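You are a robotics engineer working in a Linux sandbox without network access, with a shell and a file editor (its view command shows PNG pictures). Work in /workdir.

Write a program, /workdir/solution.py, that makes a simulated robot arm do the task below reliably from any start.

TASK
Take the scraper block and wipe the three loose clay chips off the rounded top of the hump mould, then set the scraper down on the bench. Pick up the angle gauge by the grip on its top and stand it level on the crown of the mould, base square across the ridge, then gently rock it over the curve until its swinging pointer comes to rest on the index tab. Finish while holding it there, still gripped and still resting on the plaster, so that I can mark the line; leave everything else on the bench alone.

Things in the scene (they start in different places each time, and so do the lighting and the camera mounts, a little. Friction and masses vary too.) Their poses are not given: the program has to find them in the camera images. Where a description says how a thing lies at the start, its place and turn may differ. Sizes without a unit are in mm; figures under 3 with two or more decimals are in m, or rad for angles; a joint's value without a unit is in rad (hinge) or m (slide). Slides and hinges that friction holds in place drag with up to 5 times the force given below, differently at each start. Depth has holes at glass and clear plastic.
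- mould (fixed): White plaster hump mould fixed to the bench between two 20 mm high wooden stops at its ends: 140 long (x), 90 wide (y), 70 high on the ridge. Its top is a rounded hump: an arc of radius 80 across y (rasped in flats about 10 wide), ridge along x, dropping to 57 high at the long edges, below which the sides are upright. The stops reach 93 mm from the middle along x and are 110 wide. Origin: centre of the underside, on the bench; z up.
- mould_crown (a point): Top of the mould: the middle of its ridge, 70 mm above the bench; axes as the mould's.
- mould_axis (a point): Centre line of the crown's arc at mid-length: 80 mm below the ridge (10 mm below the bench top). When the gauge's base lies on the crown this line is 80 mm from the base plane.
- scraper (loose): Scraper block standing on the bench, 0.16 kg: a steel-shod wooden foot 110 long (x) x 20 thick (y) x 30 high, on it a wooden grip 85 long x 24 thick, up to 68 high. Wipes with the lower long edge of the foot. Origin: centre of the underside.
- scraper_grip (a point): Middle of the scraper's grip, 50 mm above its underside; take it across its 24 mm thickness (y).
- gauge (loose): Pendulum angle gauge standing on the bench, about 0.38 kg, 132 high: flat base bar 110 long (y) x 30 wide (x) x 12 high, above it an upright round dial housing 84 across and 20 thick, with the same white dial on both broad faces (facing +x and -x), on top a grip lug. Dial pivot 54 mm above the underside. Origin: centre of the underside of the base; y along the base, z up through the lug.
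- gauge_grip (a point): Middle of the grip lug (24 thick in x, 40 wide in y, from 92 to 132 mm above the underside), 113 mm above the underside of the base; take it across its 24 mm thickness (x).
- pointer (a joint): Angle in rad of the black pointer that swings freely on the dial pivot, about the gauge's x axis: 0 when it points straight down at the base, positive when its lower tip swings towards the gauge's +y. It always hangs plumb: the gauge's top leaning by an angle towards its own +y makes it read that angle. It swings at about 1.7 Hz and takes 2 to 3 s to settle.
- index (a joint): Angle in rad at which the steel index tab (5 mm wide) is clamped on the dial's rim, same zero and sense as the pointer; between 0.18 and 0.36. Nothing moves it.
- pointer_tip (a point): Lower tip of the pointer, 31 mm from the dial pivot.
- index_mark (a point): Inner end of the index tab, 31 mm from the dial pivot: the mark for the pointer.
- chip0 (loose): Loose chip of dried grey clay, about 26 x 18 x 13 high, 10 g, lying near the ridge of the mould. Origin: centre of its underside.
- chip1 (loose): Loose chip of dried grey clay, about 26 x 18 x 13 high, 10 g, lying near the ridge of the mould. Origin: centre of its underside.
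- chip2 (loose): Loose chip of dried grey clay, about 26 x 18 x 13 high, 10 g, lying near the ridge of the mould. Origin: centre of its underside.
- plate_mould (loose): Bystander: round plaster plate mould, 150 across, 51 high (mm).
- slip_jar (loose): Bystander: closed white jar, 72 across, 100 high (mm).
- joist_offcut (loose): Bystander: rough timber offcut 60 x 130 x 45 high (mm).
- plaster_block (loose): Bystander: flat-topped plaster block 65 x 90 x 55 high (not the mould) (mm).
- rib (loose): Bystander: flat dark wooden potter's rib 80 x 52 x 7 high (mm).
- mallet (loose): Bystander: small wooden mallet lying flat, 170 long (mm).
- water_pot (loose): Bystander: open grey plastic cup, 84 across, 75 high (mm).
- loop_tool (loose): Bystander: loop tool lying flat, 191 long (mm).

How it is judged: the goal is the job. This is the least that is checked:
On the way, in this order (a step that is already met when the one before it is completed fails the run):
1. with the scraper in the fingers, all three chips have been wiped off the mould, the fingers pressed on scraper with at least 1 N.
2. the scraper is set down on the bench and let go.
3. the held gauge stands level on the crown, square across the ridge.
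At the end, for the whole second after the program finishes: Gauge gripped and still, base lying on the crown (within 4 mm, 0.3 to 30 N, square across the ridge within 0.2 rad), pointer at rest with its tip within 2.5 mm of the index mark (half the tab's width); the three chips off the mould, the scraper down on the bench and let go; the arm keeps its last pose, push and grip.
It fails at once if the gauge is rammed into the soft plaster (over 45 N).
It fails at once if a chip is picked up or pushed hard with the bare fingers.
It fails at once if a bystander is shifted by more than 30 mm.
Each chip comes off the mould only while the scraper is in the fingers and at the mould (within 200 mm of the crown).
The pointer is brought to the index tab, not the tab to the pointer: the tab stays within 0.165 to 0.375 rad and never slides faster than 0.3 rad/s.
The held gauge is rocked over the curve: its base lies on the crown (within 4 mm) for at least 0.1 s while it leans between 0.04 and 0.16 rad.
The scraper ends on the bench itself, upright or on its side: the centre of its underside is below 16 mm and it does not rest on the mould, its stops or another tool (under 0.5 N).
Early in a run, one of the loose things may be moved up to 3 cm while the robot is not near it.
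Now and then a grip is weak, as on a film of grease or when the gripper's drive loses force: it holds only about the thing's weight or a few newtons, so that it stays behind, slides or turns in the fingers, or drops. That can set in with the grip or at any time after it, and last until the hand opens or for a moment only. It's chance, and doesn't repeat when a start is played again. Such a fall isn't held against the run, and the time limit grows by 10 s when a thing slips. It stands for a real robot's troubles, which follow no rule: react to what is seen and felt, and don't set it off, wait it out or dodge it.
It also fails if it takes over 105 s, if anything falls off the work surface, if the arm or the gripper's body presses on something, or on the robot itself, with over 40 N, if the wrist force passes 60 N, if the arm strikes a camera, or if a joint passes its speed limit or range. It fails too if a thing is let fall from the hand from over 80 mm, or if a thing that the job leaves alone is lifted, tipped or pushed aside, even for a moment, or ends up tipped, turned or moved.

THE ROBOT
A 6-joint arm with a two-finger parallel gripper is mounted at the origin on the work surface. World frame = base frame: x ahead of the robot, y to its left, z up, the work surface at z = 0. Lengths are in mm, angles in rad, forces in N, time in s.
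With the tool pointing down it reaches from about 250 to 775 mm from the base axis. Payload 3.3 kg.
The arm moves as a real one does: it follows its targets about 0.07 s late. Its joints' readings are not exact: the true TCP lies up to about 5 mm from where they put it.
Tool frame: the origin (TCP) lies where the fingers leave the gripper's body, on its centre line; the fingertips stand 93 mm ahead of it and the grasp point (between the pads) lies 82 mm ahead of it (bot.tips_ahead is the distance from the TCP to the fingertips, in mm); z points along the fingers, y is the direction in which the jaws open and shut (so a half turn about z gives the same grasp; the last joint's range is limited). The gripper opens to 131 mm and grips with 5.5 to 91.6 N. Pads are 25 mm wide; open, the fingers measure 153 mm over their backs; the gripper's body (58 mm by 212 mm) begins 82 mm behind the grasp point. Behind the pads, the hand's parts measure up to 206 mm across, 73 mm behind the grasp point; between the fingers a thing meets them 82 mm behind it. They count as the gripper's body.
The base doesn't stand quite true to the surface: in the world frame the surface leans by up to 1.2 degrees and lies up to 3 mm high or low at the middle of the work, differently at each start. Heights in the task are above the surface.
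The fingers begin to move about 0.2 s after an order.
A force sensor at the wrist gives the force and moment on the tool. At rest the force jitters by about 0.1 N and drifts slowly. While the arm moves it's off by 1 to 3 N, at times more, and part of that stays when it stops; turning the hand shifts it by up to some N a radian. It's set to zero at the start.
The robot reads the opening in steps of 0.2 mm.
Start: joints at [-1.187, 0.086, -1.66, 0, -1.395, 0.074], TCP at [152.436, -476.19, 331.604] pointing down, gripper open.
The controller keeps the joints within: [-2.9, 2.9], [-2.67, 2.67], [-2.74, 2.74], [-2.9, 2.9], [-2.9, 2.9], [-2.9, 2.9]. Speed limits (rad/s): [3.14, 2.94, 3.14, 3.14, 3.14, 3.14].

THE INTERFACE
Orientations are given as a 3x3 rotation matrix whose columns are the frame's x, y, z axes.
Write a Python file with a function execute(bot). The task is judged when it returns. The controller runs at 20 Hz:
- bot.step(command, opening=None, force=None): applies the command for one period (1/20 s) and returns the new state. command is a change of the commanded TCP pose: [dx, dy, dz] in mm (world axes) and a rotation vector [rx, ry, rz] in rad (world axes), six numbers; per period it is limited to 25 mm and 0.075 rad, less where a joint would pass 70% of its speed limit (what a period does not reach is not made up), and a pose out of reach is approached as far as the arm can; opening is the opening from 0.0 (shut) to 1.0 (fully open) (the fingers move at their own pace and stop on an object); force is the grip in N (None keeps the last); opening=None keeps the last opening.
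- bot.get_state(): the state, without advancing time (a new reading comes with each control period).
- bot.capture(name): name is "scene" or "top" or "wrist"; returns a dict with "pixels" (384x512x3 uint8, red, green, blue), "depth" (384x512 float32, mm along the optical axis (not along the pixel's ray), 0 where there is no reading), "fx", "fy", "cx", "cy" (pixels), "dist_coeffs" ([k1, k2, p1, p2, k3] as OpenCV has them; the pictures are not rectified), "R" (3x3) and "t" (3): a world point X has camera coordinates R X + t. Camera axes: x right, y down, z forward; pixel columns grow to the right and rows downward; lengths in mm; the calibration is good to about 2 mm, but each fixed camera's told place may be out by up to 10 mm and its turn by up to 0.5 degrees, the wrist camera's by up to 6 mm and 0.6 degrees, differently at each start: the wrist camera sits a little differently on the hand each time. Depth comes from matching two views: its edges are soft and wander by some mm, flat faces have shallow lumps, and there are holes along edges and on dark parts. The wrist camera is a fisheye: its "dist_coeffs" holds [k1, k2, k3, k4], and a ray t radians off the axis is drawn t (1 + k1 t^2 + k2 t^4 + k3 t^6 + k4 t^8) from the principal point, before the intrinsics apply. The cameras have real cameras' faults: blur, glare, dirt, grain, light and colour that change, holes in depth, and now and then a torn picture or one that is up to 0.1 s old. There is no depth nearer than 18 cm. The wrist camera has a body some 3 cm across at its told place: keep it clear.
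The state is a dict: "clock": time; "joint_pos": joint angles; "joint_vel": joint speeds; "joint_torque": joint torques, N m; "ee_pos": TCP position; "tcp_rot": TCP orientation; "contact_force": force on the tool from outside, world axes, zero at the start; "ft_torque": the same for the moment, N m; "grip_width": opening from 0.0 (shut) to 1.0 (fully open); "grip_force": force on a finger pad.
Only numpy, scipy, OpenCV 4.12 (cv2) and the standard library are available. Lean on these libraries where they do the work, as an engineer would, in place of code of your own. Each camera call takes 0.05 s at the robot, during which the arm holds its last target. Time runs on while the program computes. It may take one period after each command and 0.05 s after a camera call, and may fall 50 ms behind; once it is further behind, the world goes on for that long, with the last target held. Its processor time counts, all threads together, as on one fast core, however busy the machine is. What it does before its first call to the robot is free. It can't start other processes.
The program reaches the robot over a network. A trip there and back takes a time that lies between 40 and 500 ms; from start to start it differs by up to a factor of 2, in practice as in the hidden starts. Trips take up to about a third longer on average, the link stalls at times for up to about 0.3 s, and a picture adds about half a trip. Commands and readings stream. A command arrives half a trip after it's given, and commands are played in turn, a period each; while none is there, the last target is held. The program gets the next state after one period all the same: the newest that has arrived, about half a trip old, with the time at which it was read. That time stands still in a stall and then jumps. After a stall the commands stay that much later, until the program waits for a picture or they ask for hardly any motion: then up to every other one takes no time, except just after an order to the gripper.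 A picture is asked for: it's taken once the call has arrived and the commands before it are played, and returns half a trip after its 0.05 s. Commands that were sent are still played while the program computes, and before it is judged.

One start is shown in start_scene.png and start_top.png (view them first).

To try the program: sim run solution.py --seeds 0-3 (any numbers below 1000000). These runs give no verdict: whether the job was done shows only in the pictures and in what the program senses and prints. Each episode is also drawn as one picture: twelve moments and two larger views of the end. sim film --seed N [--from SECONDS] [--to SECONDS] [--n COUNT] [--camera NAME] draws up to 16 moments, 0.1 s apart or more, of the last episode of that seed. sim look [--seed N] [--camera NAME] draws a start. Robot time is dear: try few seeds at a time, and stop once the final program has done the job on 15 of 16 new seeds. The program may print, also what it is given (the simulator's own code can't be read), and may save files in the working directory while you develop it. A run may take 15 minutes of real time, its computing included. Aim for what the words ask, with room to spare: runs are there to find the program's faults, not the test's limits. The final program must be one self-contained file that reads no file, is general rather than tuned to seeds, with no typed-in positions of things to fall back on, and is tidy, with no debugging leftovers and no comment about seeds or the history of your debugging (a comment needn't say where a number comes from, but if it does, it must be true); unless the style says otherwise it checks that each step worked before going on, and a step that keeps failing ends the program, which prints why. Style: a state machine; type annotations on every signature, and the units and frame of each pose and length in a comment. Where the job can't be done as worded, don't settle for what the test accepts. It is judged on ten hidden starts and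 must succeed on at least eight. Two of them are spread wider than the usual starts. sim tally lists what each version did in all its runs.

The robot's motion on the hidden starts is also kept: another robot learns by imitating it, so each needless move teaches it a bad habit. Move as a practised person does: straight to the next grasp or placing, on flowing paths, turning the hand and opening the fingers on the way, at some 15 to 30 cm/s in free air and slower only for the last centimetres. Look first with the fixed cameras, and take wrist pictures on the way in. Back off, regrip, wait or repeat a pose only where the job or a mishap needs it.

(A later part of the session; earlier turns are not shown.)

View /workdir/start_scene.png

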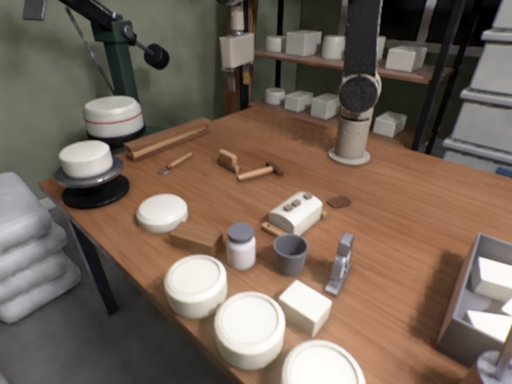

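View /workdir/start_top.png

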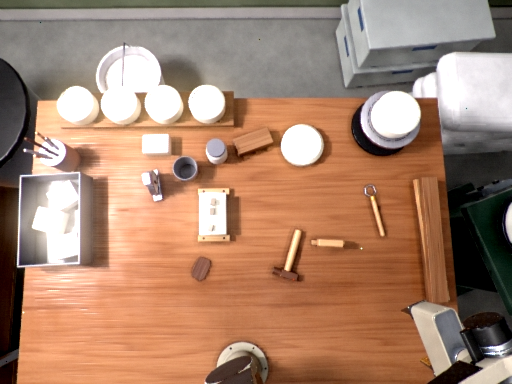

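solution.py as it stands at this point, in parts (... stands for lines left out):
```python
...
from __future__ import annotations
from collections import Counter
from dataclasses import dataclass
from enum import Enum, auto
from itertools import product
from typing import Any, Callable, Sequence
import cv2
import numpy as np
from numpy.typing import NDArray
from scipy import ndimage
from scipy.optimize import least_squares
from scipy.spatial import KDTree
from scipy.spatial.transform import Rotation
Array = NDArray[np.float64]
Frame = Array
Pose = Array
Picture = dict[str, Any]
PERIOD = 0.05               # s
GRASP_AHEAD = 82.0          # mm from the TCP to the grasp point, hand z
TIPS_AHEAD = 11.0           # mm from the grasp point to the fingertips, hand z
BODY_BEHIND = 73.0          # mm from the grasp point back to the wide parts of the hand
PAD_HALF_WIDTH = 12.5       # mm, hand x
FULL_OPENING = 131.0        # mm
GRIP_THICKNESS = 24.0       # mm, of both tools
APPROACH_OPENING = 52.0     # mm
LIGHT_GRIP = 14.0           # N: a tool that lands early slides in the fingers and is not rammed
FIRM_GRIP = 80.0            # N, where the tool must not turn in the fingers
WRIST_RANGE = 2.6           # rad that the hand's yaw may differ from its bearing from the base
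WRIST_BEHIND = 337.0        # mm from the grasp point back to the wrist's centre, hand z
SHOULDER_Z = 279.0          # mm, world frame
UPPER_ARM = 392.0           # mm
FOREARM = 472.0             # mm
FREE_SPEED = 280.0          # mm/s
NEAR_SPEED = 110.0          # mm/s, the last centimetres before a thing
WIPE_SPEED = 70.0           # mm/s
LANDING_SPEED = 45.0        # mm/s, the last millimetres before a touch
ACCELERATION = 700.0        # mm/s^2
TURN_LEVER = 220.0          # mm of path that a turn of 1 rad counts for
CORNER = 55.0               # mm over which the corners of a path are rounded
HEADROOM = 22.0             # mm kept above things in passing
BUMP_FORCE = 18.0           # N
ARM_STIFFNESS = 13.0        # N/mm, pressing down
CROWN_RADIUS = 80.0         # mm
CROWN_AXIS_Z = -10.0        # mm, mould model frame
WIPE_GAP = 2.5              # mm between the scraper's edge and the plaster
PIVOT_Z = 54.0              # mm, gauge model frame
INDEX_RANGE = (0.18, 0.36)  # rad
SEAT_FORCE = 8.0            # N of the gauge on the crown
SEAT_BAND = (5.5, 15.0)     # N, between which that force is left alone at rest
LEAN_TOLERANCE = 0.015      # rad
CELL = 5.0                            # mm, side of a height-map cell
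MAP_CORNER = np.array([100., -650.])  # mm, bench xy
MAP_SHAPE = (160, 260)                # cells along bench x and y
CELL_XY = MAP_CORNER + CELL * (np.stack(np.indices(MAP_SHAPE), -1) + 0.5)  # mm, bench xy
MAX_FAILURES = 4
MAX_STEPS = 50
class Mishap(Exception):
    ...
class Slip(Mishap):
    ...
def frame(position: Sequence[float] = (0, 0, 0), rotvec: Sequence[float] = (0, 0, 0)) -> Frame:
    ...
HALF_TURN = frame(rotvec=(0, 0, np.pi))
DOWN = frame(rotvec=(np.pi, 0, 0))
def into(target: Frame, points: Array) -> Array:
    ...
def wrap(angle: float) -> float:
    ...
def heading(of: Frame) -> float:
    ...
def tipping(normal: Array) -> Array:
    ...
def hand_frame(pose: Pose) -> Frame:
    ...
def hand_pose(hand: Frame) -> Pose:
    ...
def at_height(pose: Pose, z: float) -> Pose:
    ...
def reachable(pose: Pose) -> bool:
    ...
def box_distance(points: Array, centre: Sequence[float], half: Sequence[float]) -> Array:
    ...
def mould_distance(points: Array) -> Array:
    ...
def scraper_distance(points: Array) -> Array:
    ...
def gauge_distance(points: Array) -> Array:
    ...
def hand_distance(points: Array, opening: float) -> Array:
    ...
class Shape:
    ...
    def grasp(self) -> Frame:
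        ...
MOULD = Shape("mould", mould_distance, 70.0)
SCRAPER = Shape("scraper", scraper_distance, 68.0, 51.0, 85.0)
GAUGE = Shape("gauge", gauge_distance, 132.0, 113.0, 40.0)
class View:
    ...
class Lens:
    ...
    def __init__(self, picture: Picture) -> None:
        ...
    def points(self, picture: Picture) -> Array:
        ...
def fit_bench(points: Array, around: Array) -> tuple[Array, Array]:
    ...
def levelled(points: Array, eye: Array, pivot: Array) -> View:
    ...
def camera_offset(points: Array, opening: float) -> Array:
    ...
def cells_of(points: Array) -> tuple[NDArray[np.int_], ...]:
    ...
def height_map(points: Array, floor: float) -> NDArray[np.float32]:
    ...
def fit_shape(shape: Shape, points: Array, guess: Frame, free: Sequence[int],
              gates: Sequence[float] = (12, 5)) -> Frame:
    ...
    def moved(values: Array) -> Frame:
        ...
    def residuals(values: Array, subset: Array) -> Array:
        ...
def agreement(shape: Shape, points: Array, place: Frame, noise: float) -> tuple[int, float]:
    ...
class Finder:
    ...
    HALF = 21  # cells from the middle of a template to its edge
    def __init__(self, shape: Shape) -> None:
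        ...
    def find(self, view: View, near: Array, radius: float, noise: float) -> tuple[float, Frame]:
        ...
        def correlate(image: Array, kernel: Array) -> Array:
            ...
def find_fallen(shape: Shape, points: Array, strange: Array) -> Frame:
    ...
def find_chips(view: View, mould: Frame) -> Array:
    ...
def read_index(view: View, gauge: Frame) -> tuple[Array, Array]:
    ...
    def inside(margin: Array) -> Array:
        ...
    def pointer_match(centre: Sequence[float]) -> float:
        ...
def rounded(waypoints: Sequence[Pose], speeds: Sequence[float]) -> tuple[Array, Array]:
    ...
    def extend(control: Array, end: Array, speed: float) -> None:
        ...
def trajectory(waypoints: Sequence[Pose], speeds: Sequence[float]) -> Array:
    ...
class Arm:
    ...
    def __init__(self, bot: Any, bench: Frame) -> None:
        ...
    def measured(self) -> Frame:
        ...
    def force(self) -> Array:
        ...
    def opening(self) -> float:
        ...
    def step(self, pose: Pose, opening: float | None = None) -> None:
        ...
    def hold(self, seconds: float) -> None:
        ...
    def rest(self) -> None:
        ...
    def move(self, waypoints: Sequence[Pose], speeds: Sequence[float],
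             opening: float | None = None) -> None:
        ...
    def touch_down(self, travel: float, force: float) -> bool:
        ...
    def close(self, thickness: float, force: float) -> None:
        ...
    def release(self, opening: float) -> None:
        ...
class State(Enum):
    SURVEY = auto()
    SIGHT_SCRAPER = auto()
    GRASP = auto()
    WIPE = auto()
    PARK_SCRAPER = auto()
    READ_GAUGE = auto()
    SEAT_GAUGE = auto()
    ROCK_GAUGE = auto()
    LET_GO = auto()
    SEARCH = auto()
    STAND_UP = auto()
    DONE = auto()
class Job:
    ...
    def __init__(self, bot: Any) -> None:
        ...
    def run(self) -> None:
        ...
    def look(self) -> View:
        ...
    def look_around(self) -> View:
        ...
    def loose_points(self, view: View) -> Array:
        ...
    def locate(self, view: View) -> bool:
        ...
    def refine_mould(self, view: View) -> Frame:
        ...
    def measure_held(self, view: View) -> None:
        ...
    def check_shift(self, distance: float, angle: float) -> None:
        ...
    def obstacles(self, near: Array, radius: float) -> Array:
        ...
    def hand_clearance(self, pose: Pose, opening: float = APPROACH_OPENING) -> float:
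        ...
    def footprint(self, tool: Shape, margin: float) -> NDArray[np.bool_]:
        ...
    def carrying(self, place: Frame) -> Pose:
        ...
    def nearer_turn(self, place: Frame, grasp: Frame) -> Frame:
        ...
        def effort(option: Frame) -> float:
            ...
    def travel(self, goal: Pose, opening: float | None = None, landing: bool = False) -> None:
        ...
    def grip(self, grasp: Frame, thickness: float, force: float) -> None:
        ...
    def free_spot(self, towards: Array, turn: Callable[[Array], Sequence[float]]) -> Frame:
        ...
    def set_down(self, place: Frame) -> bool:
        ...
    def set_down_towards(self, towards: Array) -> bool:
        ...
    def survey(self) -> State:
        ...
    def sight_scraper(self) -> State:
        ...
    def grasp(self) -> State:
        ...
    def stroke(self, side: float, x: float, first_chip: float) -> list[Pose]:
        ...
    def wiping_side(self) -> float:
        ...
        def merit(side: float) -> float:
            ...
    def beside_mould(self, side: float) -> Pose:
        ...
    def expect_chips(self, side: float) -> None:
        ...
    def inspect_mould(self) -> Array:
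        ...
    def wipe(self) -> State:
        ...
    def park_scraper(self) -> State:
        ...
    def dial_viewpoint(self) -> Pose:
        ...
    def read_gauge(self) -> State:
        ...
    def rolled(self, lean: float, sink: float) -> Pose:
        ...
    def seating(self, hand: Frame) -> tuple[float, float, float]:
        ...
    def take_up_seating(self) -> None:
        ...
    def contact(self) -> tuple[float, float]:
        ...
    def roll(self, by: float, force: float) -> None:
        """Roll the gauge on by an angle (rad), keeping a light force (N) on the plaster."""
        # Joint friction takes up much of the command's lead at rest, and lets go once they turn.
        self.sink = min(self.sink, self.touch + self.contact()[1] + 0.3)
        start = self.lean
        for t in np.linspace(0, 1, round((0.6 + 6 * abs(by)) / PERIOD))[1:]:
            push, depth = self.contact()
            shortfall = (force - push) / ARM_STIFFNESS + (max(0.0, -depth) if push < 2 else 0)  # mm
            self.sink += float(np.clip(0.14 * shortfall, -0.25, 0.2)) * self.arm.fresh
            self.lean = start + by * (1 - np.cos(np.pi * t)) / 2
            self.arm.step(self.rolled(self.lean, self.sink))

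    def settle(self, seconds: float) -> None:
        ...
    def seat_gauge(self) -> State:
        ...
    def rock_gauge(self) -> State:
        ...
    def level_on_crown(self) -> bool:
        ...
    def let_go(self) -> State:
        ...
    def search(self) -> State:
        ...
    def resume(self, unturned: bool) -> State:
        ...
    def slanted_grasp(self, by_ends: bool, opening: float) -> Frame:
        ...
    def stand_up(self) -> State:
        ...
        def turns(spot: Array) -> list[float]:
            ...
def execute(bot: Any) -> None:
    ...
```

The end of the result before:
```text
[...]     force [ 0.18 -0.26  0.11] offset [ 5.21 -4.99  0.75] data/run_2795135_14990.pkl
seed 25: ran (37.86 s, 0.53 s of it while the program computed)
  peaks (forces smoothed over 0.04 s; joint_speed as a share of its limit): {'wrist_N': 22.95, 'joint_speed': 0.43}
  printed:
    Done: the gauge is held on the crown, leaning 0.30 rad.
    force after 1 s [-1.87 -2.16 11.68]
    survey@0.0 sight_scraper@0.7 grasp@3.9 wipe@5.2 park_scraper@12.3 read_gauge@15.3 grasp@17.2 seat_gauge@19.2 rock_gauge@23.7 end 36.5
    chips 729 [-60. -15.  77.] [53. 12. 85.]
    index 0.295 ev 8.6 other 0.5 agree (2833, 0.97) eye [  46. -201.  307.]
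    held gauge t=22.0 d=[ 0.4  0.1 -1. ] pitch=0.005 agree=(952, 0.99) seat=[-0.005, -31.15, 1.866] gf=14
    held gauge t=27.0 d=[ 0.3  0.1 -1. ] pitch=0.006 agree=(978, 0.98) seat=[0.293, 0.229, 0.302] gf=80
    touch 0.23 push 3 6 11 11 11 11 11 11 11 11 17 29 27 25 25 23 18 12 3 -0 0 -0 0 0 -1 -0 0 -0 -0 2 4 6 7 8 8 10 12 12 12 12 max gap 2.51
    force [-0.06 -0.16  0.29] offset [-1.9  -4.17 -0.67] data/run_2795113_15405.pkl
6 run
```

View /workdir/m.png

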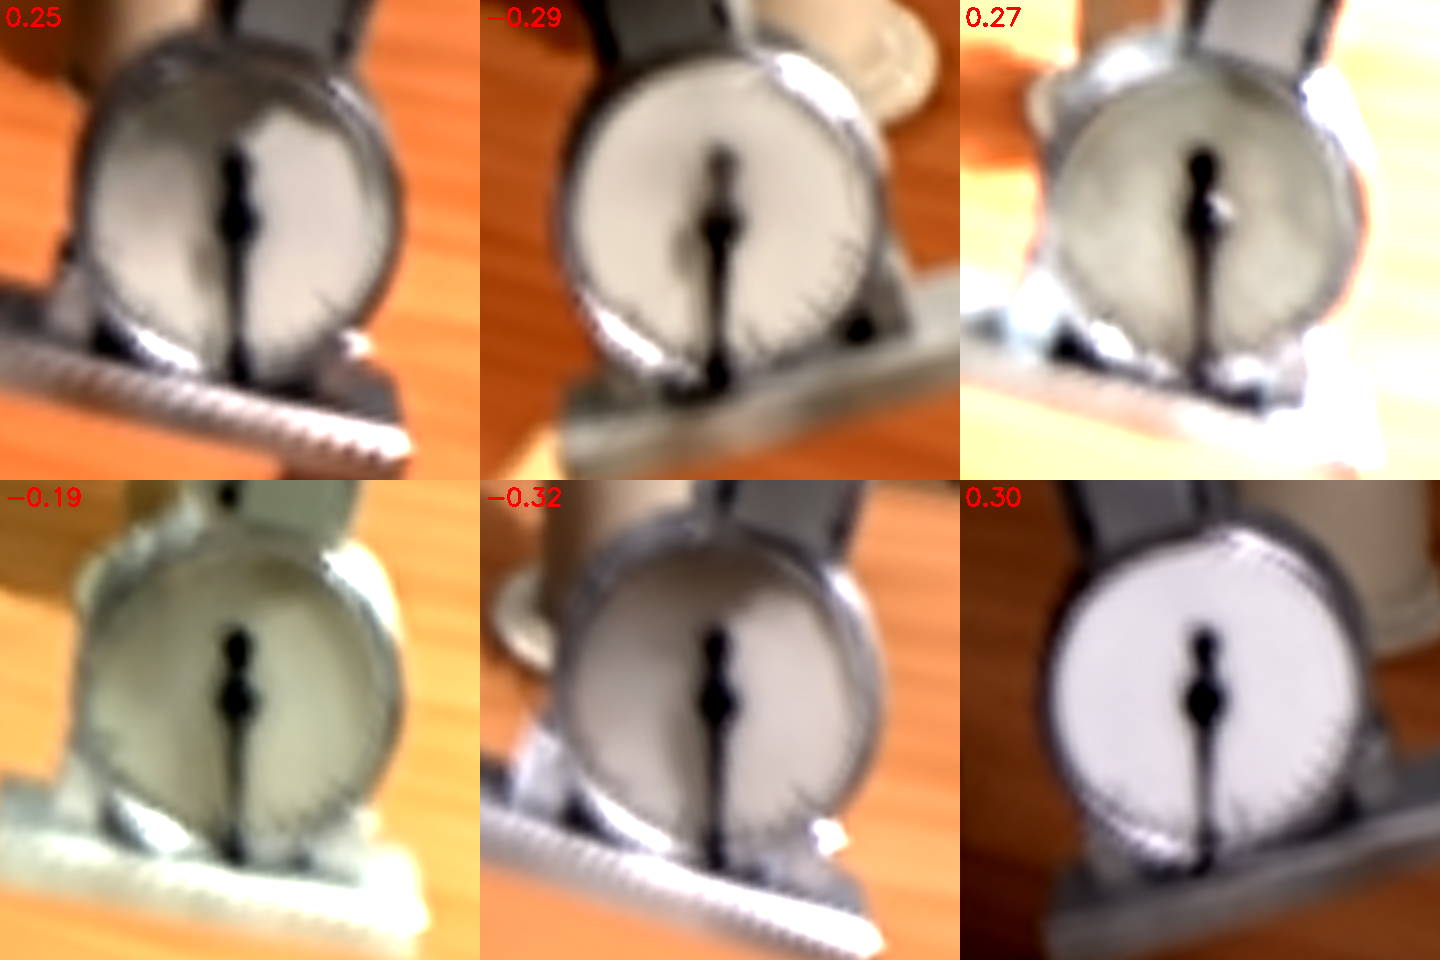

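```bash
cd /workdir; sed -i 's/self.touch + self.contact()\[1\] + 0.3)/self.touch + self.contact()[1] + 0.1)/' solution.py; awk 'length>100{print FILENAME": "FNR}' solution.py; wc solution.py; sed -n '1,75p;505,860p' solution.py
```

```bash
cd /workdir; sed -n '860,1260p' solution.py
```

```text
solution.py: 935
 1264  7560 62743 solution.py
"""Wipe the chips off the hump mould, then rock the angle gauge on its crown to the index tab.

Units: mm, rad, N, s.  Frames:
  world  the robot's base frame.
  bench  the world frame tipped so that z is normal to the bench top, which lies near z = 0.
  hand   the tool's axes, with the origin at the grasp point between the pads.
  model  a thing's own frame: origin in the middle of its underside, z up, x along its length.
         Both tools are gripped across their model y.
A Frame is a 4x4 matrix.  A Pose of the hand is [x, y, z, yaw, tilt_x, tilt_y] in the bench frame:
the grasp point, the heading of the hand's x axis, and a rotation vector away from straight down.
"""
from __future__ import annotations

from collections import Counter
from dataclasses import dataclass
from enum import Enum, auto
from itertools import product
from typing import Any, Callable, Sequence

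import cv2
import numpy as np
from numpy.typing import NDArray
from scipy import ndimage
from scipy.optimize import least_squares
from scipy.spatial import KDTree
from scipy.spatial.transform import Rotation

Array = NDArray[np.float64]
Frame = Array
Pose = Array
Picture = dict[str, Any]

PERIOD = 0.05               # s
GRASP_AHEAD = 82.0          # mm from the TCP to the grasp point, hand z
TIPS_AHEAD = 11.0           # mm from the grasp point to the fingertips, hand z
BODY_BEHIND = 73.0          # mm from the grasp point back to the wide parts of the hand
PAD_HALF_WIDTH = 12.5       # mm, hand x
FULL_OPENING = 131.0        # mm
GRIP_THICKNESS = 24.0       # mm, of both tools
APPROACH_OPENING = 52.0     # mm
LIGHT_GRIP = 14.0           # N: a tool that lands early slides in the fingers and is not rammed
FIRM_GRIP = 80.0            # N, where the tool must not turn in the fingers
WRIST_RANGE = 2.6           # rad that the hand's yaw may differ from its bearing from the base
WRIST_BEHIND = 337.0        # mm from the grasp point back to the wrist's centre, hand z
SHOULDER_Z = 279.0          # mm, world frame
UPPER_ARM = 392.0           # mm
FOREARM = 472.0             # mm

FREE_SPEED = 280.0          # mm/s
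NEAR_SPEED = 110.0          # mm/s, the last centimetres before a thing
WIPE_SPEED = 70.0           # mm/s
LANDING_SPEED = 45.0        # mm/s, the last millimetres before a touch
ACCELERATION = 700.0        # mm/s^2
TURN_LEVER = 220.0          # mm of path that a turn of 1 rad counts for
CORNER = 55.0               # mm over which the corners of a path are rounded
HEADROOM = 22.0             # mm kept above things in passing
BUMP_FORCE = 18.0           # N
ARM_STIFFNESS = 13.0        # N/mm, pressing down

CROWN_RADIUS = 80.0         # mm
CROWN_AXIS_Z = -10.0        # mm, mould model frame
WIPE_GAP = 2.5              # mm between the scraper's edge and the plaster
PIVOT_Z = 54.0              # mm, gauge model frame
INDEX_RANGE = (0.18, 0.36)  # rad
SEAT_FORCE = 8.0            # N of the gauge on the crown
SEAT_BAND = (5.5, 15.0)     # N, between which that force is left alone at rest
LEAN_TOLERANCE = 0.015      # rad

CELL = 5.0                            # mm, side of a height-map cell
MAP_CORNER = np.array([100., -650.])  # mm, bench xy
MAP_SHAPE = (160, 260)                # cells along bench x and y
CELL_XY = MAP_CORNER + CELL * (np.stack(np.indices(MAP_SHAPE), -1) + 0.5)  # mm, bench xy

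MAX_FAILURES = 4
MAX_STEPS = 50
    length = np.linalg.norm(legs, axis=1)
    bend = np.linalg.norm(np.diff(legs / length[:, None], axis=0), axis=1) / length[1:]
    speed[1:-1] = np.minimum(speed[1:-1], np.sqrt(ACCELERATION / np.maximum(bend, 1e-9)))
    speed[-1] = 0
    for i in range(1, len(speed)):
        speed[i] = min(speed[i], np.sqrt(speed[i - 1] ** 2 + 2 * ACCELERATION * length[i - 1]))
    for i in range(len(speed) - 2, -1, -1):
        speed[i] = min(speed[i], np.sqrt(speed[i + 1] ** 2 + 2 * ACCELERATION * length[i]))
    times = np.r_[0, np.cumsum(2 * length / (speed[1:] + speed[:-1]))]
    ticks = np.linspace(0, times[-1], int(times[-1] / PERIOD) + 2)[1:]
    poses = np.stack([np.interp(ticks, times, column) for column in path.T], -1)
    poses[:, 3:] /= TURN_LEVER
    return poses


class Arm:
    """The robot, driven in the bench frame."""

    def __init__(self, bot: Any, bench: Frame) -> None:
        self.bot = bot
        self.bench = bench  # the bench frame in the world frame
        self.state = bot.get_state()
        self.pose = hand_pose(self.measured())  # as last commanded
        self.gripping = False
        self.grip_force = LIGHT_GRIP  # N, as ordered
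        self.fresh = True        # whether the last period brought a new reading
        self.tare = np.zeros(3)  # N, bench axes: the wrist force when nothing is touched

    def measured(self) -> Frame:
        """The hand frame in the bench frame, as last read."""
        tcp = frame(self.state["ee_pos"])
        tcp[:3, :3] = self.state["tcp_rot"]
        return np.linalg.inv(self.bench) @ tcp @ frame((0, 0, GRASP_AHEAD))

    @property
    def force(self) -> Array:
        """Contact force (N, bench axes)."""
        return self.state["contact_force"] @ self.bench[:3, :3] - self.tare

    @property
    def opening(self) -> float:
        """Gap between the pads (mm)."""
        return self.state["grip_width"] * FULL_OPENING

    def step(self, pose: Pose, opening: float | None = None) -> None:
        """Command a pose, and an opening (mm), for one period, and watch the grip."""
        old, new = (self.bench @ hand_frame(p) @ frame((0, 0, -GRASP_AHEAD))
                    for p in (self.pose, pose))
        turn = Rotation.from_matrix(new[:3, :3] @ old[:3, :3].T).as_rotvec()
        state = self.bot.step(np.r_[new[:3, 3] - old[:3, 3], turn],
                              None if opening is None else opening / FULL_OPENING, self.grip_force)
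        self.fresh = state["clock"] > self.state["clock"]
        self.state, self.pose = state, pose
        if self.gripping and self.opening < GRIP_THICKNESS - 8:
            self.gripping = False
            raise Slip("the fingers have shut on nothing")

    def hold(self, seconds: float) -> None:
        for _ in range(round(seconds / PERIOD)):
            self.step(self.pose)

    def rest(self) -> None:
        """Take the present reading as touching nothing, and make up for motion that was cut off."""
        self.state = self.bot.get_state()
        self.tare = self.tare + self.force
        read = hand_pose(self.measured())
        if np.abs((read - self.pose) / (4, 4, 4, 0.02, 0.02, 0.02)).max() > 1:
            self.pose = read

    def move(self, waypoints: Sequence[Pose], speeds: Sequence[float],
             opening: float | None = None) -> None:
        """Flow through the waypoints, setting the fingers' opening (mm) once well under way.

        On a bump the hand goes back a little the way it came.
        """
        poses = trajectory([self.pose, *waypoints], speeds)
        sent = np.vstack([hand_pose(self.measured()), poses])
        limit = max(BUMP_FORCE, np.linalg.norm(self.force) + 6)
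        for i, pose in enumerate(poses):
            self.step(pose, opening if i >= 0.4 * (len(poses) - 1) else None)
            if np.linalg.norm(self.force) > limit:
                for earlier in poses[max(0, i - 10):i][::-1]:
                    self.step(earlier)
                raise Mishap("the hand ran into something")
            if np.linalg.norm(sent[:i + 2, :3] - self.measured()[:3, 3], axis=1).min() > 15:
                self.hold(0.5)
                self.pose = hand_pose(self.measured())
                raise Mishap("the arm has not followed its path")

    def touch_down(self, travel: float, force: float) -> bool:
        """Creep down by at most travel (mm) until the force (N) is felt.

        The command never leads the last reading by much, so that a stalled link cannot ram.
        """
        lowest = self.pose[2] - travel
        for _ in range(140):
            if self.force[2] > force:
                return True
            lead = self.measured()[2, 3] - self.pose[2]
            if self.pose[2] + lead <= lowest:
                break
            advance = float(np.clip(0.3 * (1.7 - lead), 0.1, 0.4)) * (self.fresh and lead < 3.5)
            self.step(at_height(self.pose, self.pose[2] - advance))
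        return False

    def close(self, thickness: float, force: float) -> None:
        """Grip a thing of the given thickness (mm) with a force (N)."""
        self.grip_force = force
        for _ in range(30):
            self.step(self.pose, 0.0)
            if self.state["grip_force"] > 0.7 * force:
                break
        if abs(self.opening - thickness) > 5:
            raise Slip(f"the fingers shut to {self.opening:.0f} mm")
        if self.state["grip_force"] < 0.5 * force:
            raise Slip("the grip is weak")
        self.gripping = True

    def release(self, opening: float) -> None:
        """Open the fingers to the given gap (mm)."""
        self.gripping = False
        for _ in range(30):
            self.step(self.pose, opening)
            if self.opening > opening - 15 and self.state["grip_force"] < 1:
                return
        raise Mishap("the fingers do not open")


# ---------------------------------------------------------------- the job

class State(Enum):
    SURVEY = auto()
    SIGHT_SCRAPER = auto()
    GRASP = auto()
    WIPE = auto()
    PARK_SCRAPER = auto()
    READ_GAUGE = auto()
    SEAT_GAUGE = auto()
    ROCK_GAUGE = auto()
    LET_GO = auto()
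    SEARCH = auto()
    STAND_UP = auto()
    DONE = auto()


class Job:
    """Each state's method does its step, checks it, and returns the next state."""
    arm: Arm
    wrist_lens: Lens
    lost_at: Pose                  # of the hand, when a search began
    wrist_offset: Array            # mm, hand frame: error of the wrist camera's told place
    heights: NDArray[np.float32]   # mm above the bench: height map of all that is not in the hand
    scenery: NDArray[np.float32]   # the same at the start, without the tools, grown by a margin

    def __init__(self, bot: Any) -> None:
        self.bot = bot
        self.finders = {shape: Finder(shape) for shape in (MOULD, SCRAPER, GAUGE)}
        self.place: dict[Shape, Frame] = {}  # model frames in the bench frame, as last seen
        self.tool = SCRAPER                  # the tool that is being worked with
        self.held = np.eye(4)                # its model frame in the hand frame
        self.floor = 0.0                     # mm, bench-frame z of the bench top near the hand
        self.wiped = False
        self.index = 0.0                     # rad, the tab's angle towards the gauge's model +x
        self.seated = False                  # whether the gauge is on the crown
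        self.lean = 0.0                      # rad, commanded lean of the gauge towards its +x
        self.sink = 0.0                      # mm that it is commanded into the crown
        self.slide = 0.0                     # mm, model x: its offset from rolling off the middle
        self.touch = 0.0                     # mm of read sink at which the crown was felt
        self.failures: Counter[State] = Counter()

    def run(self) -> None:
        steps = {State.SURVEY: self.survey, State.SIGHT_SCRAPER: self.sight_scraper,
                 State.GRASP: self.grasp, State.WIPE: self.wipe,
                 State.PARK_SCRAPER: self.park_scraper, State.READ_GAUGE: self.read_gauge,
                 State.SEAT_GAUGE: self.seat_gauge, State.ROCK_GAUGE: self.rock_gauge,
                 State.LET_GO: self.let_go, State.SEARCH: self.search,
                 State.STAND_UP: self.stand_up}
        state = State.SURVEY
        for _ in range(MAX_STEPS):
            try:
                following = steps[state]()
                self.failures[state] = 0
                state = following
            except Mishap as mishap:
                self.failures[state] += 1
                print(f"{state.name}: {mishap}")
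                if self.failures[state] >= MAX_FAILURES:
                    print(f"Giving up: {state.name} has failed {MAX_FAILURES} times running.")
                    return
                if isinstance(mishap, Slip) or state in (State.GRASP, State.STAND_UP):
                    state = State.LET_GO
            if state is State.DONE:
                print(f"Done: the gauge is held on the crown, leaning {abs(self.index):.2f} rad.")
                return
        print(f"Giving up: the job is not done after {MAX_STEPS} steps.")

    # ---- seeing

    def look(self) -> View:
        """Let the arm come to rest and take a wrist picture."""
        self.arm.hold(0.15)
        picture = self.bot.capture("wrist")
        self.arm.state = self.bot.get_state()
        hand = self.arm.measured()
        shift = hand[:3, :3] @ self.wrist_offset
        eye = into(self.arm.bench, -picture["t"] @ picture["R"]) - shift
        view = levelled(into(self.arm.bench, self.wrist_lens.points(picture)) - shift, eye,
                        hand[:3, 3])
        fingers = box_distance(into(hand, view.points), (0, 0, -40),
                               (15, self.arm.opening / 2 + 18, 55)) < 0
        view.points = view.points[~fingers]
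        self.floor = view.floor
        return view

    def look_around(self) -> View:
        """Look while touching nothing, and bring the height map up to date."""
        view = self.look()
        self.arm.rest()
        hand = self.arm.measured()
        points = view.points[np.linalg.norm(view.points[:, :2] - hand[:2, 3], axis=1) < 330]
        if self.arm.gripping:
            points = points[self.tool.distance(into(hand @ self.held, points)) > 16]
        fresh = height_map(points, view.floor)
        self.heights = np.where(np.isfinite(fresh), fresh, self.heights)
        return view

    def loose_points(self, view: View) -> Array:
        """The points (mm, bench frame) that belong to neither the bench nor the mould."""
        points = view.points[view.points[:, 2] > view.floor + 6]
        return points[mould_distance(into(self.place[MOULD], points)) > 4]

    def locate(self, view: View) -> bool:
        """Find the tool again, if it is still standing near where it was last seen."""
        last = self.place[self.tool]
        if last[2, 3] < view.floor + 15 and last[2, 2] > 0.999:
            share, place = self.finders[self.tool].find(view, last[:2, 3], 60, 2.5)
        else:
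            points = self.loose_points(view)
            place = fit_shape(self.tool, points, last, range(6), (15, 6, 3))
            count, share = agreement(self.tool, points, place, 2.5)
            share *= count > 200
        if share > 0.7:
            self.place[self.tool] = place if place[:3, 0] @ last[:3, 0] > 0 else place @ HALF_TURN
        return share > 0.7

    def refine_mould(self, view: View) -> Frame:
        """Fit the fixed mould afresh, so that it is known relative to the hand where it is now."""
        guess = self.place[MOULD].copy()
        guess[2, 3] = view.floor
        points = view.points[view.points[:, 2] > view.floor + 5]
        mould = fit_shape(MOULD, points, guess, (0, 1, 5), (20, 8, 3))
        if agreement(MOULD, points, mould, 2.5)[0] < 800:
            raise Mishap("the mould does not show in the wrist picture")
        self.place[MOULD] = mould
        return mould

    def measure_held(self, view: View) -> None:
        """Measure how the tool sits in the fingers."""
        hand, points = self.arm.measured(), self.loose_points(view)
        grip = frame((0, 0, self.tool.grip_z))
        for turn, gates in ((0, (14, 6, 3)), *product((0, -0.4, 0.4), [(35, 10, 3)])):
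            guess = hand @ self.held @ grip @ frame(rotvec=(0, turn, 0)) @ np.linalg.inv(grip)
            place = fit_shape(self.tool, points, guess, (0, 1, 2, 4), gates)
            if self.tool is SCRAPER and abs(place[:3, 0] @ hand[:3, 2]) < 0.06:
                # Too little of the scraper shows to trust a small turn.
                place = fit_shape(SCRAPER, points, hand @ np.linalg.inv(SCRAPER.grasp), (0, 1, 2),
                                  gates)
            count, share = agreement(self.tool, points, place, 2.0)
            if count > (100 if self.tool is SCRAPER else 400) and share > 0.8:
                self.held = np.linalg.inv(hand) @ place
                return
        raise Slip(f"the {self.tool.name} does not show in the fingers")

    def check_shift(self, distance: float, angle: float) -> None:
        """The held tool must be within a distance (mm) and an angle (rad) of its proper grasp."""
        moved = self.held @ self.tool.grasp
        if np.linalg.norm(moved[:3, 3]) > distance or abs(moved[0, 2]) > angle:
            raise Slip(f"the {self.tool.name} has shifted in the fingers")

    def obstacles(self, near: Array, radius: float) -> Array:
        """Tops (mm, bench frame) of the things within radius of `near` (mm, bench xy)."""
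        cells = (self.heights > 4.5) & (np.linalg.norm(CELL_XY - near[:2], axis=-1) < radius)
        return np.c_[CELL_XY[cells], self.heights[cells] + self.floor]

    def hand_clearance(self, pose: Pose, opening: float = APPROACH_OPENING) -> float:
        """Least distance (mm) from the hand, at a pose and opening (mm), to things on the bench."""
        points = into(hand_frame(pose), self.obstacles(pose, 450))
        return float(hand_distance(points, opening).min(initial=100))

    def footprint(self, tool: Shape, margin: float) -> NDArray[np.bool_]:
        """The map's cells that lie under a tool, or within margin (mm) of that."""
        place = self.place[tool]
        near = np.linalg.norm(CELL_XY - place[:2, 3], axis=-1) < 160
        cells = np.zeros(MAP_SHAPE, bool)
        for z in np.arange(0, 140, 8) + self.floor:
            level = np.c_[CELL_XY[near], np.full(near.sum(), z)]
            cells[near] |= tool.distance(into(place, level)) < margin
        return cells

    # ---- moving

    def carrying(self, place: Frame) -> Pose:
        """Pose of the hand that puts the held tool's model frame at `place` (bench frame)."""
        return hand_pose(place @ np.linalg.inv(self.held))

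    def nearer_turn(self, place: Frame, grasp: Frame) -> Frame:
        """Of a model frame and its half turn, the one whose grasp the hand turns less to reach."""
        def effort(option: Frame) -> float:
            pose = hand_pose(option @ grasp)
            return abs(pose[3] - self.arm.pose[3]) + 10 * (not reachable(pose))
        return min((place, place @ HALF_TURN), key=effort)

    def travel(self, goal: Pose, opening: float | None = None, landing: bool = False) -> None:
        """Go over whatever is in the way to the goal; a landing ends straight down and slowly."""
        start = self.arm.pose
        middle = (start + goal) / 2
        if not landing and np.abs((goal - start) * (1, 1, 0, 50, 50, 50)).max() < 6:
            self.arm.move([goal], [FREE_SPEED], opening)
            return
        bow = min(350, np.linalg.norm(start[:2]), np.linalg.norm(goal[:2]))  # mm from the base
        route = [start[:2], middle[:2] * max(1, bow / np.linalg.norm(middle[:2])), goal[:2]]
        samples = np.vstack([np.linspace(a, b, 15) for a, b in zip(route, route[1:])])
        tops = self.obstacles(middle, np.linalg.norm(goal[:2] - middle[:2]) + 200)
        aside = np.linalg.norm(tops[:, None, :2] - samples, axis=-1).min(1)
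        hang, spread = (self.tool.grip_z, 75) if self.arm.gripping else (TIPS_AHEAD, 55)
        tilt = max(np.linalg.norm(start[4:]), np.linalg.norm(goal[4:]))
        clear = HEADROOM + max(tops[aside < spread, 2].max(initial=self.floor) + hang,
                               tops[aside < 130 + 60 * tilt, 2].max(initial=self.floor)
                               - BODY_BEHIND + 90 * tilt)
        if self.arm.gripping and start[2] < self.floor + hang + 10:
            clear = max(clear, start[2] + 60)
        first = at_height(start, max(start[2], clear))
        last = at_height(goal, max(goal[2] + 40 * landing, clear))
        between = np.r_[route[1], ((first + last) / 2)[2:]]
        if landing:
            self.arm.move([first, between, last, at_height(goal, goal[2] + 10), goal],
                          [FREE_SPEED] * 4 + [LANDING_SPEED], opening)
        else:
            self.arm.move([first, between, last, goal], [FREE_SPEED] * 4, opening)

    def grip(self, grasp: Frame, thickness: float, force: float) -> None:
        """Close with a force (N) on a thickness (mm); `grasp` is the hand in the model frame."""
        self.held = np.linalg.inv(grasp)
        self.arm.close(thickness, force)
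        if self.place[self.tool][2, 3] < self.floor + 30:
            self.heights[self.footprint(self.tool, 9)] = 0

    def free_spot(self, towards: Array, turn: Callable[[Array], Sequence[float]]) -> Frame:
        """A clear place (bench frame) for the held tool, on the way to `towards` (mm, bench xy).

        `turn` gives the headings (rad) that the tool may take at a spot (mm, bench xy).
        """
        room = CELL * ndimage.distance_transform_edt(self.heights < 4.5)
        reach = np.linalg.norm(CELL_XY, axis=-1)
        detour = (1.1 * np.linalg.norm(CELL_XY - self.arm.pose[:2], axis=-1)
                  + np.linalg.norm(CELL_XY - towards[:2], axis=-1))
```

```text
                  + np.linalg.norm(CELL_XY - towards[:2], axis=-1))
        usable = (reach > 350) & (reach < 660) & (np.abs(CELL_XY[..., 1]) < 430) & (room > 45)
        if self.tool is SCRAPER:
            usable &= np.linalg.norm(CELL_XY - self.place[GAUGE][:2, 3], axis=-1) > 150
        for spot in CELL_XY[usable][np.argsort(detour[usable])][::4]:
            for yaw in turn(spot):
                place = frame((*spot, self.floor), (0, 0, yaw))
                ends = spot + np.outer((-45, 45), place[:2, 0])
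                if room[cells_of(ends)].min() < 38:
                    continue
                pose = self.carrying(place)
                if reachable(pose) and self.hand_clearance(pose, self.arm.opening + 28) > 15:
                    return place
        raise Mishap(f"there is no room on the bench for the {self.tool.name}")

    def set_down(self, place: Frame) -> bool:
        """Stand the held tool at a place (bench frame) and let go; True if the bench was felt."""
        pose = self.carrying(place)
        self.travel(at_height(pose, pose[2] + 1.5), landing=True)
        felt = self.arm.touch_down(6, 3.0)
        self.arm.release(self.arm.opening + APPROACH_OPENING - GRIP_THICKNESS)
        self.place[self.tool] = place
        self.heights[self.footprint(self.tool, 1)] = self.tool.height
        return felt

    def set_down_towards(self, towards: Array) -> bool:
        """Set the held tool down, unturned, on the way to a point (mm, bench xy)."""
        yaw = heading(hand_frame(self.arm.pose) @ self.held)
        return self.set_down(self.free_spot(towards, lambda spot: [yaw]))

    # ---- the scraper

    def survey(self) -> State:
        """Find the bench, the mould and the tools from above, and the fingers from the wrist."""
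        top, wrist = self.bot.capture("top"), self.bot.capture("wrist")
        self.wrist_lens = Lens(wrist)
        overhead, close_by = Lens(top).points(top), self.wrist_lens.points(wrist)
        middle = np.array([480.0, 0.0, 0.0])  # mm, world frame: middle of the arm's work area
        normal = (fit_bench(overhead, middle)[0]
                  + fit_bench(close_by, (middle + self.bot.get_state()["ee_pos"]) / 2)[0])
        self.arm = Arm(self.bot, frame(middle, tipping(normal / np.linalg.norm(normal)))
                       @ frame(-middle))
        self.wrist_offset = camera_offset(into(self.arm.bench @ self.arm.measured(), close_by),
                                          self.arm.opening)
        view = levelled(into(self.arm.bench, overhead), -top["t"] @ top["R"], middle)
        for shape, finder in self.finders.items():
            share, self.place[shape] = finder.find(view, middle, 480, 6.0)
            if share < 0.6:
                raise Mishap(f"the {shape.name} does not show in the top picture")
            self.place[shape][2, 3] = 0
        heights = np.nan_to_num(height_map(view.points, view.floor))
        self.heights = np.where(heights > 15, heights, ndimage.median_filter(heights, 3) - 1.5)
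        tools = self.footprint(SCRAPER, 15) | self.footprint(GAUGE, 15)
        self.scenery = ndimage.maximum_filter(np.where(tools, 0, self.heights), 5)
        return State.SIGHT_SCRAPER

    def sight_scraper(self) -> State:
        """Bring the open hand over the scraper, turned so that the camera faces outwards."""
        self.tool = SCRAPER
        if self.place[SCRAPER][:2, 0] @ self.place[SCRAPER][:2, 3] < 0:
            self.place[SCRAPER] = self.place[SCRAPER] @ HALF_TURN
        self.travel(hand_pose(self.place[SCRAPER] @ frame((0, 0, 75)) @ SCRAPER.grasp),
                    APPROACH_OPENING)
        if not self.locate(self.look_around()):
            raise Slip("the scraper is not standing where it was")
        return State.GRASP

    def grasp(self) -> State:
        """Swing in over the tool, come down along its z axis and take it by the grip."""
        place, here = self.place[self.tool], self.arm.pose
        grasp = hand_pose(place @ self.tool.grasp)
        above = hand_pose(place @ frame((0, 0, 60)) @ self.tool.grasp)
        if np.linalg.norm(here[:2] - grasp[:2]) < 15 and here[2] < above[2] - 30:
            self.arm.move([grasp], [NEAR_SPEED])
        else:
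            rise = at_height(0.6 * here + 0.4 * above, max(above[2], 0.6 * here[2] + 0.4 * above[2]))
            self.arm.move([rise, above, grasp], [FREE_SPEED, FREE_SPEED, NEAR_SPEED],
                          APPROACH_OPENING)
        self.grip(self.tool.grasp, GRIP_THICKNESS, LIGHT_GRIP)
        return State.WIPE if self.tool is SCRAPER else State.SEAT_GAUGE

    def stroke(self, side: float, x: float, first_chip: float) -> list[Pose]:
        """Hand poses that take the scraper's leading edge over the arc and off one long side.

        `side` is the sign of the mould's y to wipe towards, `x` (mm, mould frame) the place along
        the ridge, and `first_chip` (mm from the ridge, towards that side) where the clay begins.
        Past the ridge the scraper leans forward, so that its heel does not hold the edge up.
        """
        poses = []
        back = np.linspace(0, 20, 11)  # mm behind the edge, on the underside
        for edge in np.linspace(first_chip - 14, 54, 16):
            lean = 0.55 * np.arcsin(np.clip(edge, 0, 42) / CROWN_RADIUS)
            under = np.clip(max(edge, min(first_chip + 8, 0)) - back * np.cos(lean), -45, 45)
            z = (np.sqrt(CROWN_RADIUS ** 2 - under ** 2) - back * np.sin(lean)).max()
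            poses.append(self.carrying(
                self.place[MOULD]
                @ frame((x, side * edge, z + CROWN_AXIS_Z + WIPE_GAP), (-side * lean, 0, 0))
                @ frame((0, -side * 10, 0))))
        return poses

    def wiping_side(self) -> float:
        """Sign of the mould's y on which the chips can fall clear, by choice away from the hand."""
        mould = self.place[MOULD]
        tops = into(mould, self.obstacles(mould[:2, 3], 260))
        tops = tops[mould_distance(tops) > 22]

        def merit(side: float) -> float:
            room = box_distance(tops[:, :2], (0, side * 65), (50, 20)).min(initial=55)
            clearance = self.hand_clearance(self.stroke(side, 0, 0)[-1])
            onward = into(mould, self.arm.pose[:3])[1] * side < 0
            return room + 4 * min(clearance, 15) + 12 * onward
        return max((-1.0, 1.0), key=merit)

    def beside_mould(self, side: float) -> Pose:
        """Pose, on the given side of the mould's y, from which the camera sees all of its top."""
        return self.carrying(self.place[MOULD] @ frame((-38, side * 58, 108)))

    def expect_chips(self, side: float) -> None:
        """Count the bench on one side of the mould's y as strewn, until it is seen to be clear."""
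        local = into(self.place[MOULD], np.dstack([CELL_XY, self.heights]))[..., :2]
        strewn = box_distance(local, (0, side * 90), (80, 45)) < 0
        self.heights[strewn] = self.heights[strewn].clip(13)

    def inspect_mould(self) -> Array:
        """Check the held tool and the mould; returns the clay on it (mm, mould frame)."""
        view = self.look_around()
        mould = self.refine_mould(view)
        self.measure_held(view)
        clay = find_chips(view, mould)
        self.wiped = len(clay) < 25
        return clay

    def wipe(self) -> State:
        self.place[MOULD] = self.nearer_turn(self.place[MOULD], SCRAPER.grasp)
        side = self.wiping_side()
        self.travel(self.beside_mould(-side))
        clay = self.inspect_mould()
        if not self.wiped:
            self.check_shift(8, 0.1)
            low, high = np.percentile(clay[:, 0], (1, 99))
            x = float(np.clip(0, high - 56, low + 56)) if high - low < 112 else (low + high) / 2
            poses = self.stroke(side, x, min(-22.0, np.percentile(side * clay[:, 1], 1)))
            lead_in = poses[0] + np.r_[1.5 * (poses[0] - poses[1])[:2], 14, 0, 0, 0]
            self.arm.move([lead_in, *poses, at_height(poses[-1], poses[-1][2] + 25),
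                           self.beside_mould(side)],
                          [NEAR_SPEED] + [WIPE_SPEED] * len(poses) + [NEAR_SPEED, FREE_SPEED])
            self.expect_chips(side)
            self.inspect_mould()
        if not self.wiped:
            raise Mishap("clay is left on the mould")
        return State.PARK_SCRAPER

    def park_scraper(self) -> State:
        if not self.set_down_towards(self.place[GAUGE][:2, 3]):
            raise Slip("the scraper was let go without feeling the bench")
        return State.READ_GAUGE

    # ---- the gauge

    def dial_viewpoint(self) -> Pose:
        """The nearest clear pose, turned for the grasp, from which the camera sees a dial."""
        gauge = self.place[GAUGE]
        tops = into(gauge, self.obstacles(gauge[:2, 3], 200))
        shift = 15 * (self.failures[State.READ_GAUGE] % 3)  # mm: a new angle moves any glare
        options = []
        for side, (away, z, lean) in product((-1, 1), ((115, 118, 0.5), (125, 150, 0.5),
                                                       (90, 170, 0.6))):
            pose = hand_pose(gauge @ frame((-45 - shift, side * (away + shift), z),
                                           (-side * lean, 0, 0)) @ DOWN)
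            sight = np.linspace((0, side * 40, 50), (30, side * 190, 280), 12)
            hidden = ((np.linalg.norm(tops[:, None, :2] - sight[:, :2], axis=-1) < 14)
                      & (tops[:, None, 2] > sight[:, 2])).any()
            unfit = self.hand_clearance(pose) < 25 or not reachable(pose)
            options.append((np.linalg.norm(pose[:2] - self.arm.pose[:2]) + 3 * z
                            + 500 * hidden + 1000 * unfit, pose))
        return min(options, key=lambda option: option[0])[1]

    def read_gauge(self) -> State:
        """On the way in, find the gauge and read where its index tab is clamped."""
        self.tool = GAUGE
        self.place[GAUGE] = self.nearer_turn(self.place[GAUGE], GAUGE.grasp)
        self.travel(self.dial_viewpoint(), APPROACH_OPENING)
        view = self.look_around()
        if not self.locate(view):
            raise Slip("the gauge is not standing where it was")
        angles, evidence = read_index(view, self.place[GAUGE])
        best = angles[evidence.argmax()]
        if evidence.max() < max(4.5, 2 * evidence[angles * best < 0].max()):
            raise Mishap("the index tab cannot be made out")
        self.index = float(np.sign(best) * np.clip(abs(best), *INDEX_RANGE))
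        return State.GRASP

    def rolled(self, lean: float, sink: float) -> Pose:
        """Hand pose with the gauge rolled over the arc by lean (rad) and sink (mm) into it."""
        across = self.nearer_turn(self.place[MOULD] @ frame(rotvec=(0, 0, np.pi / 2)), GAUGE.grasp)
        return self.carrying(across @ frame((0, 0, CROWN_AXIS_Z), (0, lean, 0))
                             @ frame((self.slide - CROWN_RADIUS * lean, 0, CROWN_RADIUS - sink)))

    def seating(self, hand: Frame) -> tuple[float, float, float]:
        """Lean (rad), sink (mm) and slide (mm) of the held gauge for a hand frame (bench frame)."""
        gauge = hand @ self.held
        lean = float(-np.arcsin(gauge[2, 0]))
        axis = into(gauge, (self.place[MOULD] @ frame((0, 0, CROWN_AXIS_Z)))[:3, 3])
        return lean, CROWN_RADIUS + axis[2], CROWN_RADIUS * lean - axis[0]

    def take_up_seating(self) -> None:
        """With the gauge touching the crown, carry on from just where it is."""
        self.lean, self.sink, self.slide = self.seating(hand_frame(self.arm.pose))
        self.touch = self.seating(self.arm.measured())[1]

    def contact(self) -> tuple[float, float]:
        """Force (N) between gauge and crown, and how far (mm) the hand is in past the touch."""
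        hand = self.arm.measured()
        depth = self.seating(hand)[1] - self.touch
        if depth > 3.0:
            raise Slip("the gauge gives way in the fingers")
        return float(-self.arm.force @ hand[:3, 2]), depth

    def roll(self, by: float, force: float) -> None:
        """Roll the gauge on by an angle (rad), keeping a light force (N) on the plaster."""
        # Joint friction takes up much of the command's lead at rest, and lets go once they turn.
        self.sink = min(self.sink, self.touch + self.contact()[1] + 0.1)
        start = self.lean
        for t in np.linspace(0, 1, round((0.6 + 6 * abs(by)) / PERIOD))[1:]:
            push, depth = self.contact()
            shortfall = (force - push) / ARM_STIFFNESS + (max(0.0, -depth) if push < 2 else 0)  # mm
            self.sink += float(np.clip(0.14 * shortfall, -0.25, 0.2)) * self.arm.fresh
            self.lean = start + by * (1 - np.cos(np.pi * t)) / 2
            self.arm.step(self.rolled(self.lean, self.sink))

    def settle(self, seconds: float) -> None:
        """Adjust the push on the crown until it has stayed in its band for that long."""
        steady = 0.0
        for _ in range(120):
            push = self.contact()[0]
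            if steady == 0 and not SEAT_BAND[0] < push < SEAT_BAND[1]:
                self.sink += min(0.1, 0.2 * (SEAT_FORCE - push) / ARM_STIFFNESS
                                 + 0.06 * (push < SEAT_FORCE)) * self.arm.fresh
            elif SEAT_BAND[0] - 1 < push < SEAT_BAND[1] + 3:
                steady += PERIOD * self.arm.fresh
            else:
                steady = 0.0
            if steady >= seconds:
                if self.arm.state["grip_force"] < 0.6 * LIGHT_GRIP:
                    raise Slip("the grip is weak")
                return
            self.arm.step(self.rolled(self.lean, self.sink))
        raise Slip("the gauge does not rest steadily on the crown")

    def seat_gauge(self) -> State:
        """Stand the gauge level on the crown, square across the ridge."""
        self.slide = 0.0
        self.travel(self.rolled(0, -28))
        self.inspect_mould()
        if not self.wiped:
            raise Slip("there is still clay on the mould")
        self.check_shift(28, 0.5)
        self.arm.move([self.rolled(0, -10), self.rolled(0, -1.5)], [NEAR_SPEED, LANDING_SPEED])
        self.seated = True
        if not self.arm.touch_down(6, 3.0):
            raise Slip("the crown was not felt")
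        self.take_up_seating()
        self.check_shift(8, 0.12)
        self.arm.grip_force = FIRM_GRIP
        self.settle(0.5)
        return State.ROCK_GAUGE

    def rock_gauge(self) -> State:
        """Rock until the plumb pointer is on the tab, as judged from the lean seen by camera."""
        for _ in range(4):
            self.roll(self.index - self.seating(self.arm.measured())[0], SEAT_FORCE)
            self.settle(0.4)
            self.measure_held(self.look())
            self.take_up_seating()
            self.check_shift(12, 0.25)
            if abs(self.slide) > 15:
                raise Slip("the gauge has slid off the middle of the crown")
            if abs(self.index - self.seating(self.arm.measured())[0]) < LEAN_TOLERANCE:
                self.settle(0.4)
                return State.DONE
        raise Slip("the gauge does not keep its lean")

    # ---- after a mishap

    def level_on_crown(self) -> bool:
        """Roll the gauge back level; True if it would then stand on the crown by itself."""
        for last_look in (False, True):
            self.measure_held(self.look())
            self.take_up_seating()
            if abs(self.lean) < 0.04 or last_look:
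                break
            self.roll(-self.lean, 3.0)
        return abs(self.lean) < 0.04 and abs(self.slide) < 3.5 and self.touch > -2.5

    def let_go(self) -> State:
        """Get the tool out of the fingers without harm, so that it can be taken afresh."""
        seated, self.seated = self.seated, False
        if not self.arm.gripping:
            self.arm.release(max(APPROACH_OPENING, self.arm.opening + 10))
        elif seated and self.level_on_crown():
            self.place[GAUGE] = self.arm.measured() @ self.held
            self.arm.release(APPROACH_OPENING)
            if self.locate(self.look()):
                return State.GRASP
        else:
            self.set_down_towards(self.arm.pose)
        return State.SEARCH

    def search(self) -> State:
        """Find the tool after it has left the fingers, and go on from how it lies."""
        tries = self.failures[State.SEARCH]
        last = self.place[self.tool]
        if tries == 0:
            here = self.lost_at = self.arm.pose
            if np.linalg.norm(here[:2] - last[:2, 3]) < 90 and last[2, 2] > 0.9:
                z = max(here[2], last[2, 3] + self.tool.height + 50)
                self.travel(np.r_[here[:2], z, here[3], 0, 0], APPROACH_OPENING)
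                if self.locate(self.look_around()):
                    return self.resume(self.place[self.tool][:3, 0] @ last[:3, 0] > 0.8)
        yaw = self.lost_at[3]
        aside = ((-50, 0), (-150, 60), (-20, -90), (-200, -60))[tries]  # mm, along and across yaw
        above = (frame(self.lost_at[:3], (0, 0, yaw)) @ frame((*aside, 0)))[:2, 3]
        above *= np.clip(np.linalg.norm(above), 330, 680) / np.linalg.norm(above)
        self.travel(np.r_[above, self.floor + 260, yaw, 0, 0], APPROACH_OPENING)
        points = self.loose_points(self.look_around())
        points = points[np.linalg.norm(points[:, :2] - self.lost_at[:2], axis=1) < 330]
        other = GAUGE if self.tool is SCRAPER else SCRAPER
        strange = ((points[:, 2] - self.floor > self.scenery[cells_of(points)] + 5)
                   & (other.distance(into(self.place[other], points)) > 12))
        self.place[self.tool] = find_fallen(self.tool, points, points[strange])
        return self.resume(False)

    def resume(self, unturned: bool) -> State:
        """The state to go on with, now that the tool has been found."""
        place = self.place[self.tool]
        upright = place[2, 2] > 0.9
        if self.tool is SCRAPER and self.wiped:
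            flat = max(abs(place[2, 1]), place[2, 2]) > 0.997
            if flat and place[2, 3] - self.floor < (3 if upright else 14):
                return State.READ_GAUGE
        if not upright:
            return State.STAND_UP
        if self.tool is GAUGE:
            if not self.wiped:
                return State.SIGHT_SCRAPER
            return State.GRASP if unturned and self.index else State.READ_GAUGE
        self.place[SCRAPER] = self.nearer_turn(place, SCRAPER.grasp)
        return State.GRASP

    def slanted_grasp(self, by_ends: bool, opening: float) -> Frame:
        """Hand frame (bench frame) on a fallen tool's grip, leaning part of the way it has fallen.

        The jaws, opened by `opening` (mm), lie along the model's x if by_ends, else along its y.
        """
        place = self.place[self.tool]
        jaws = place[:3, 0 if by_ends else 1]
        up = np.array([0, 0, 1]) - jaws * jaws[2]
        up /= np.linalg.norm(up)
        fallen = np.arctan2(np.cross(up, place[:3, 2]) @ jaws, up @ place[:3, 2])
        point = (place @ frame((0, 0, self.tool.grip_z)))[:3, 3]
        point[2] = max(point[2], self.floor + 20)
        options = []
        shares = (0.5, 0.4, 0.3, 0.22) + ((0.1, 0.0) if self.tool is GAUGE else ())
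        for share, flip in product(shares, (-1, 1)):
            hand = frame(point)
            ahead = -frame(rotvec=jaws * fallen * share)[:3, :3] @ up
            hand[:3, :3] = np.c_[np.cross(flip * jaws, ahead), flip * jaws, ahead]
            pose = hand_pose(hand)
            clearance = self.hand_clearance(pose, opening)
            if abs(fallen) < 2 and clearance > -3 and reachable(pose) and reachable(
                    at_height(pose, pose[2] + 80)):
                winding = abs(pose[3] - np.arctan2(point[1], point[0]))
                options.append((min(clearance, 10) + 15 * share - winding, hand))
        if not options:
            raise Mishap(f"the {self.tool.name} cannot be gripped as it lies")
        return max(options, key=lambda option: option[0])[1]

    def stand_up(self) -> State:
        """Take a fallen tool by its grip with the hand aslant, and swing it up on to its base."""
        place = self.place[self.tool]
        by_ends = abs(place[2, 0]) < abs(place[2, 1])
        thickness = self.tool.grip_length if by_ends else GRIP_THICKNESS
        self.heights[self.footprint(self.tool, 8)] = 0
        grasp = np.linalg.inv(place) @ self.slanted_grasp(by_ends, thickness + 22)
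        pose = hand_pose(place @ grasp)
        self.travel(at_height(pose, pose[2] + 60), thickness + 22)
        view = self.look()
        self.arm.rest()
        place = self.place[self.tool] = fit_shape(self.tool, self.loose_points(view), place,
                                                  (0, 1, 2), (8, 3))
        pose = hand_pose(place @ grasp)
        self.arm.move([at_height(pose, pose[2] + 15), pose], [NEAR_SPEED, LANDING_SPEED])
        self.grip(grasp, thickness, FIRM_GRIP)

        def turns(spot: Array) -> list[float]:
            """Headings with the jaws along the reach, so that the hand leans sideways."""
            bearing = np.arctan2(spot[1], spot[0]) + (0 if by_ends else np.pi / 2)
            return [bearing, bearing + np.pi]
        self.set_down(self.free_spot(pose, turns))
        self.index = 0.0
        return State.SEARCH
```

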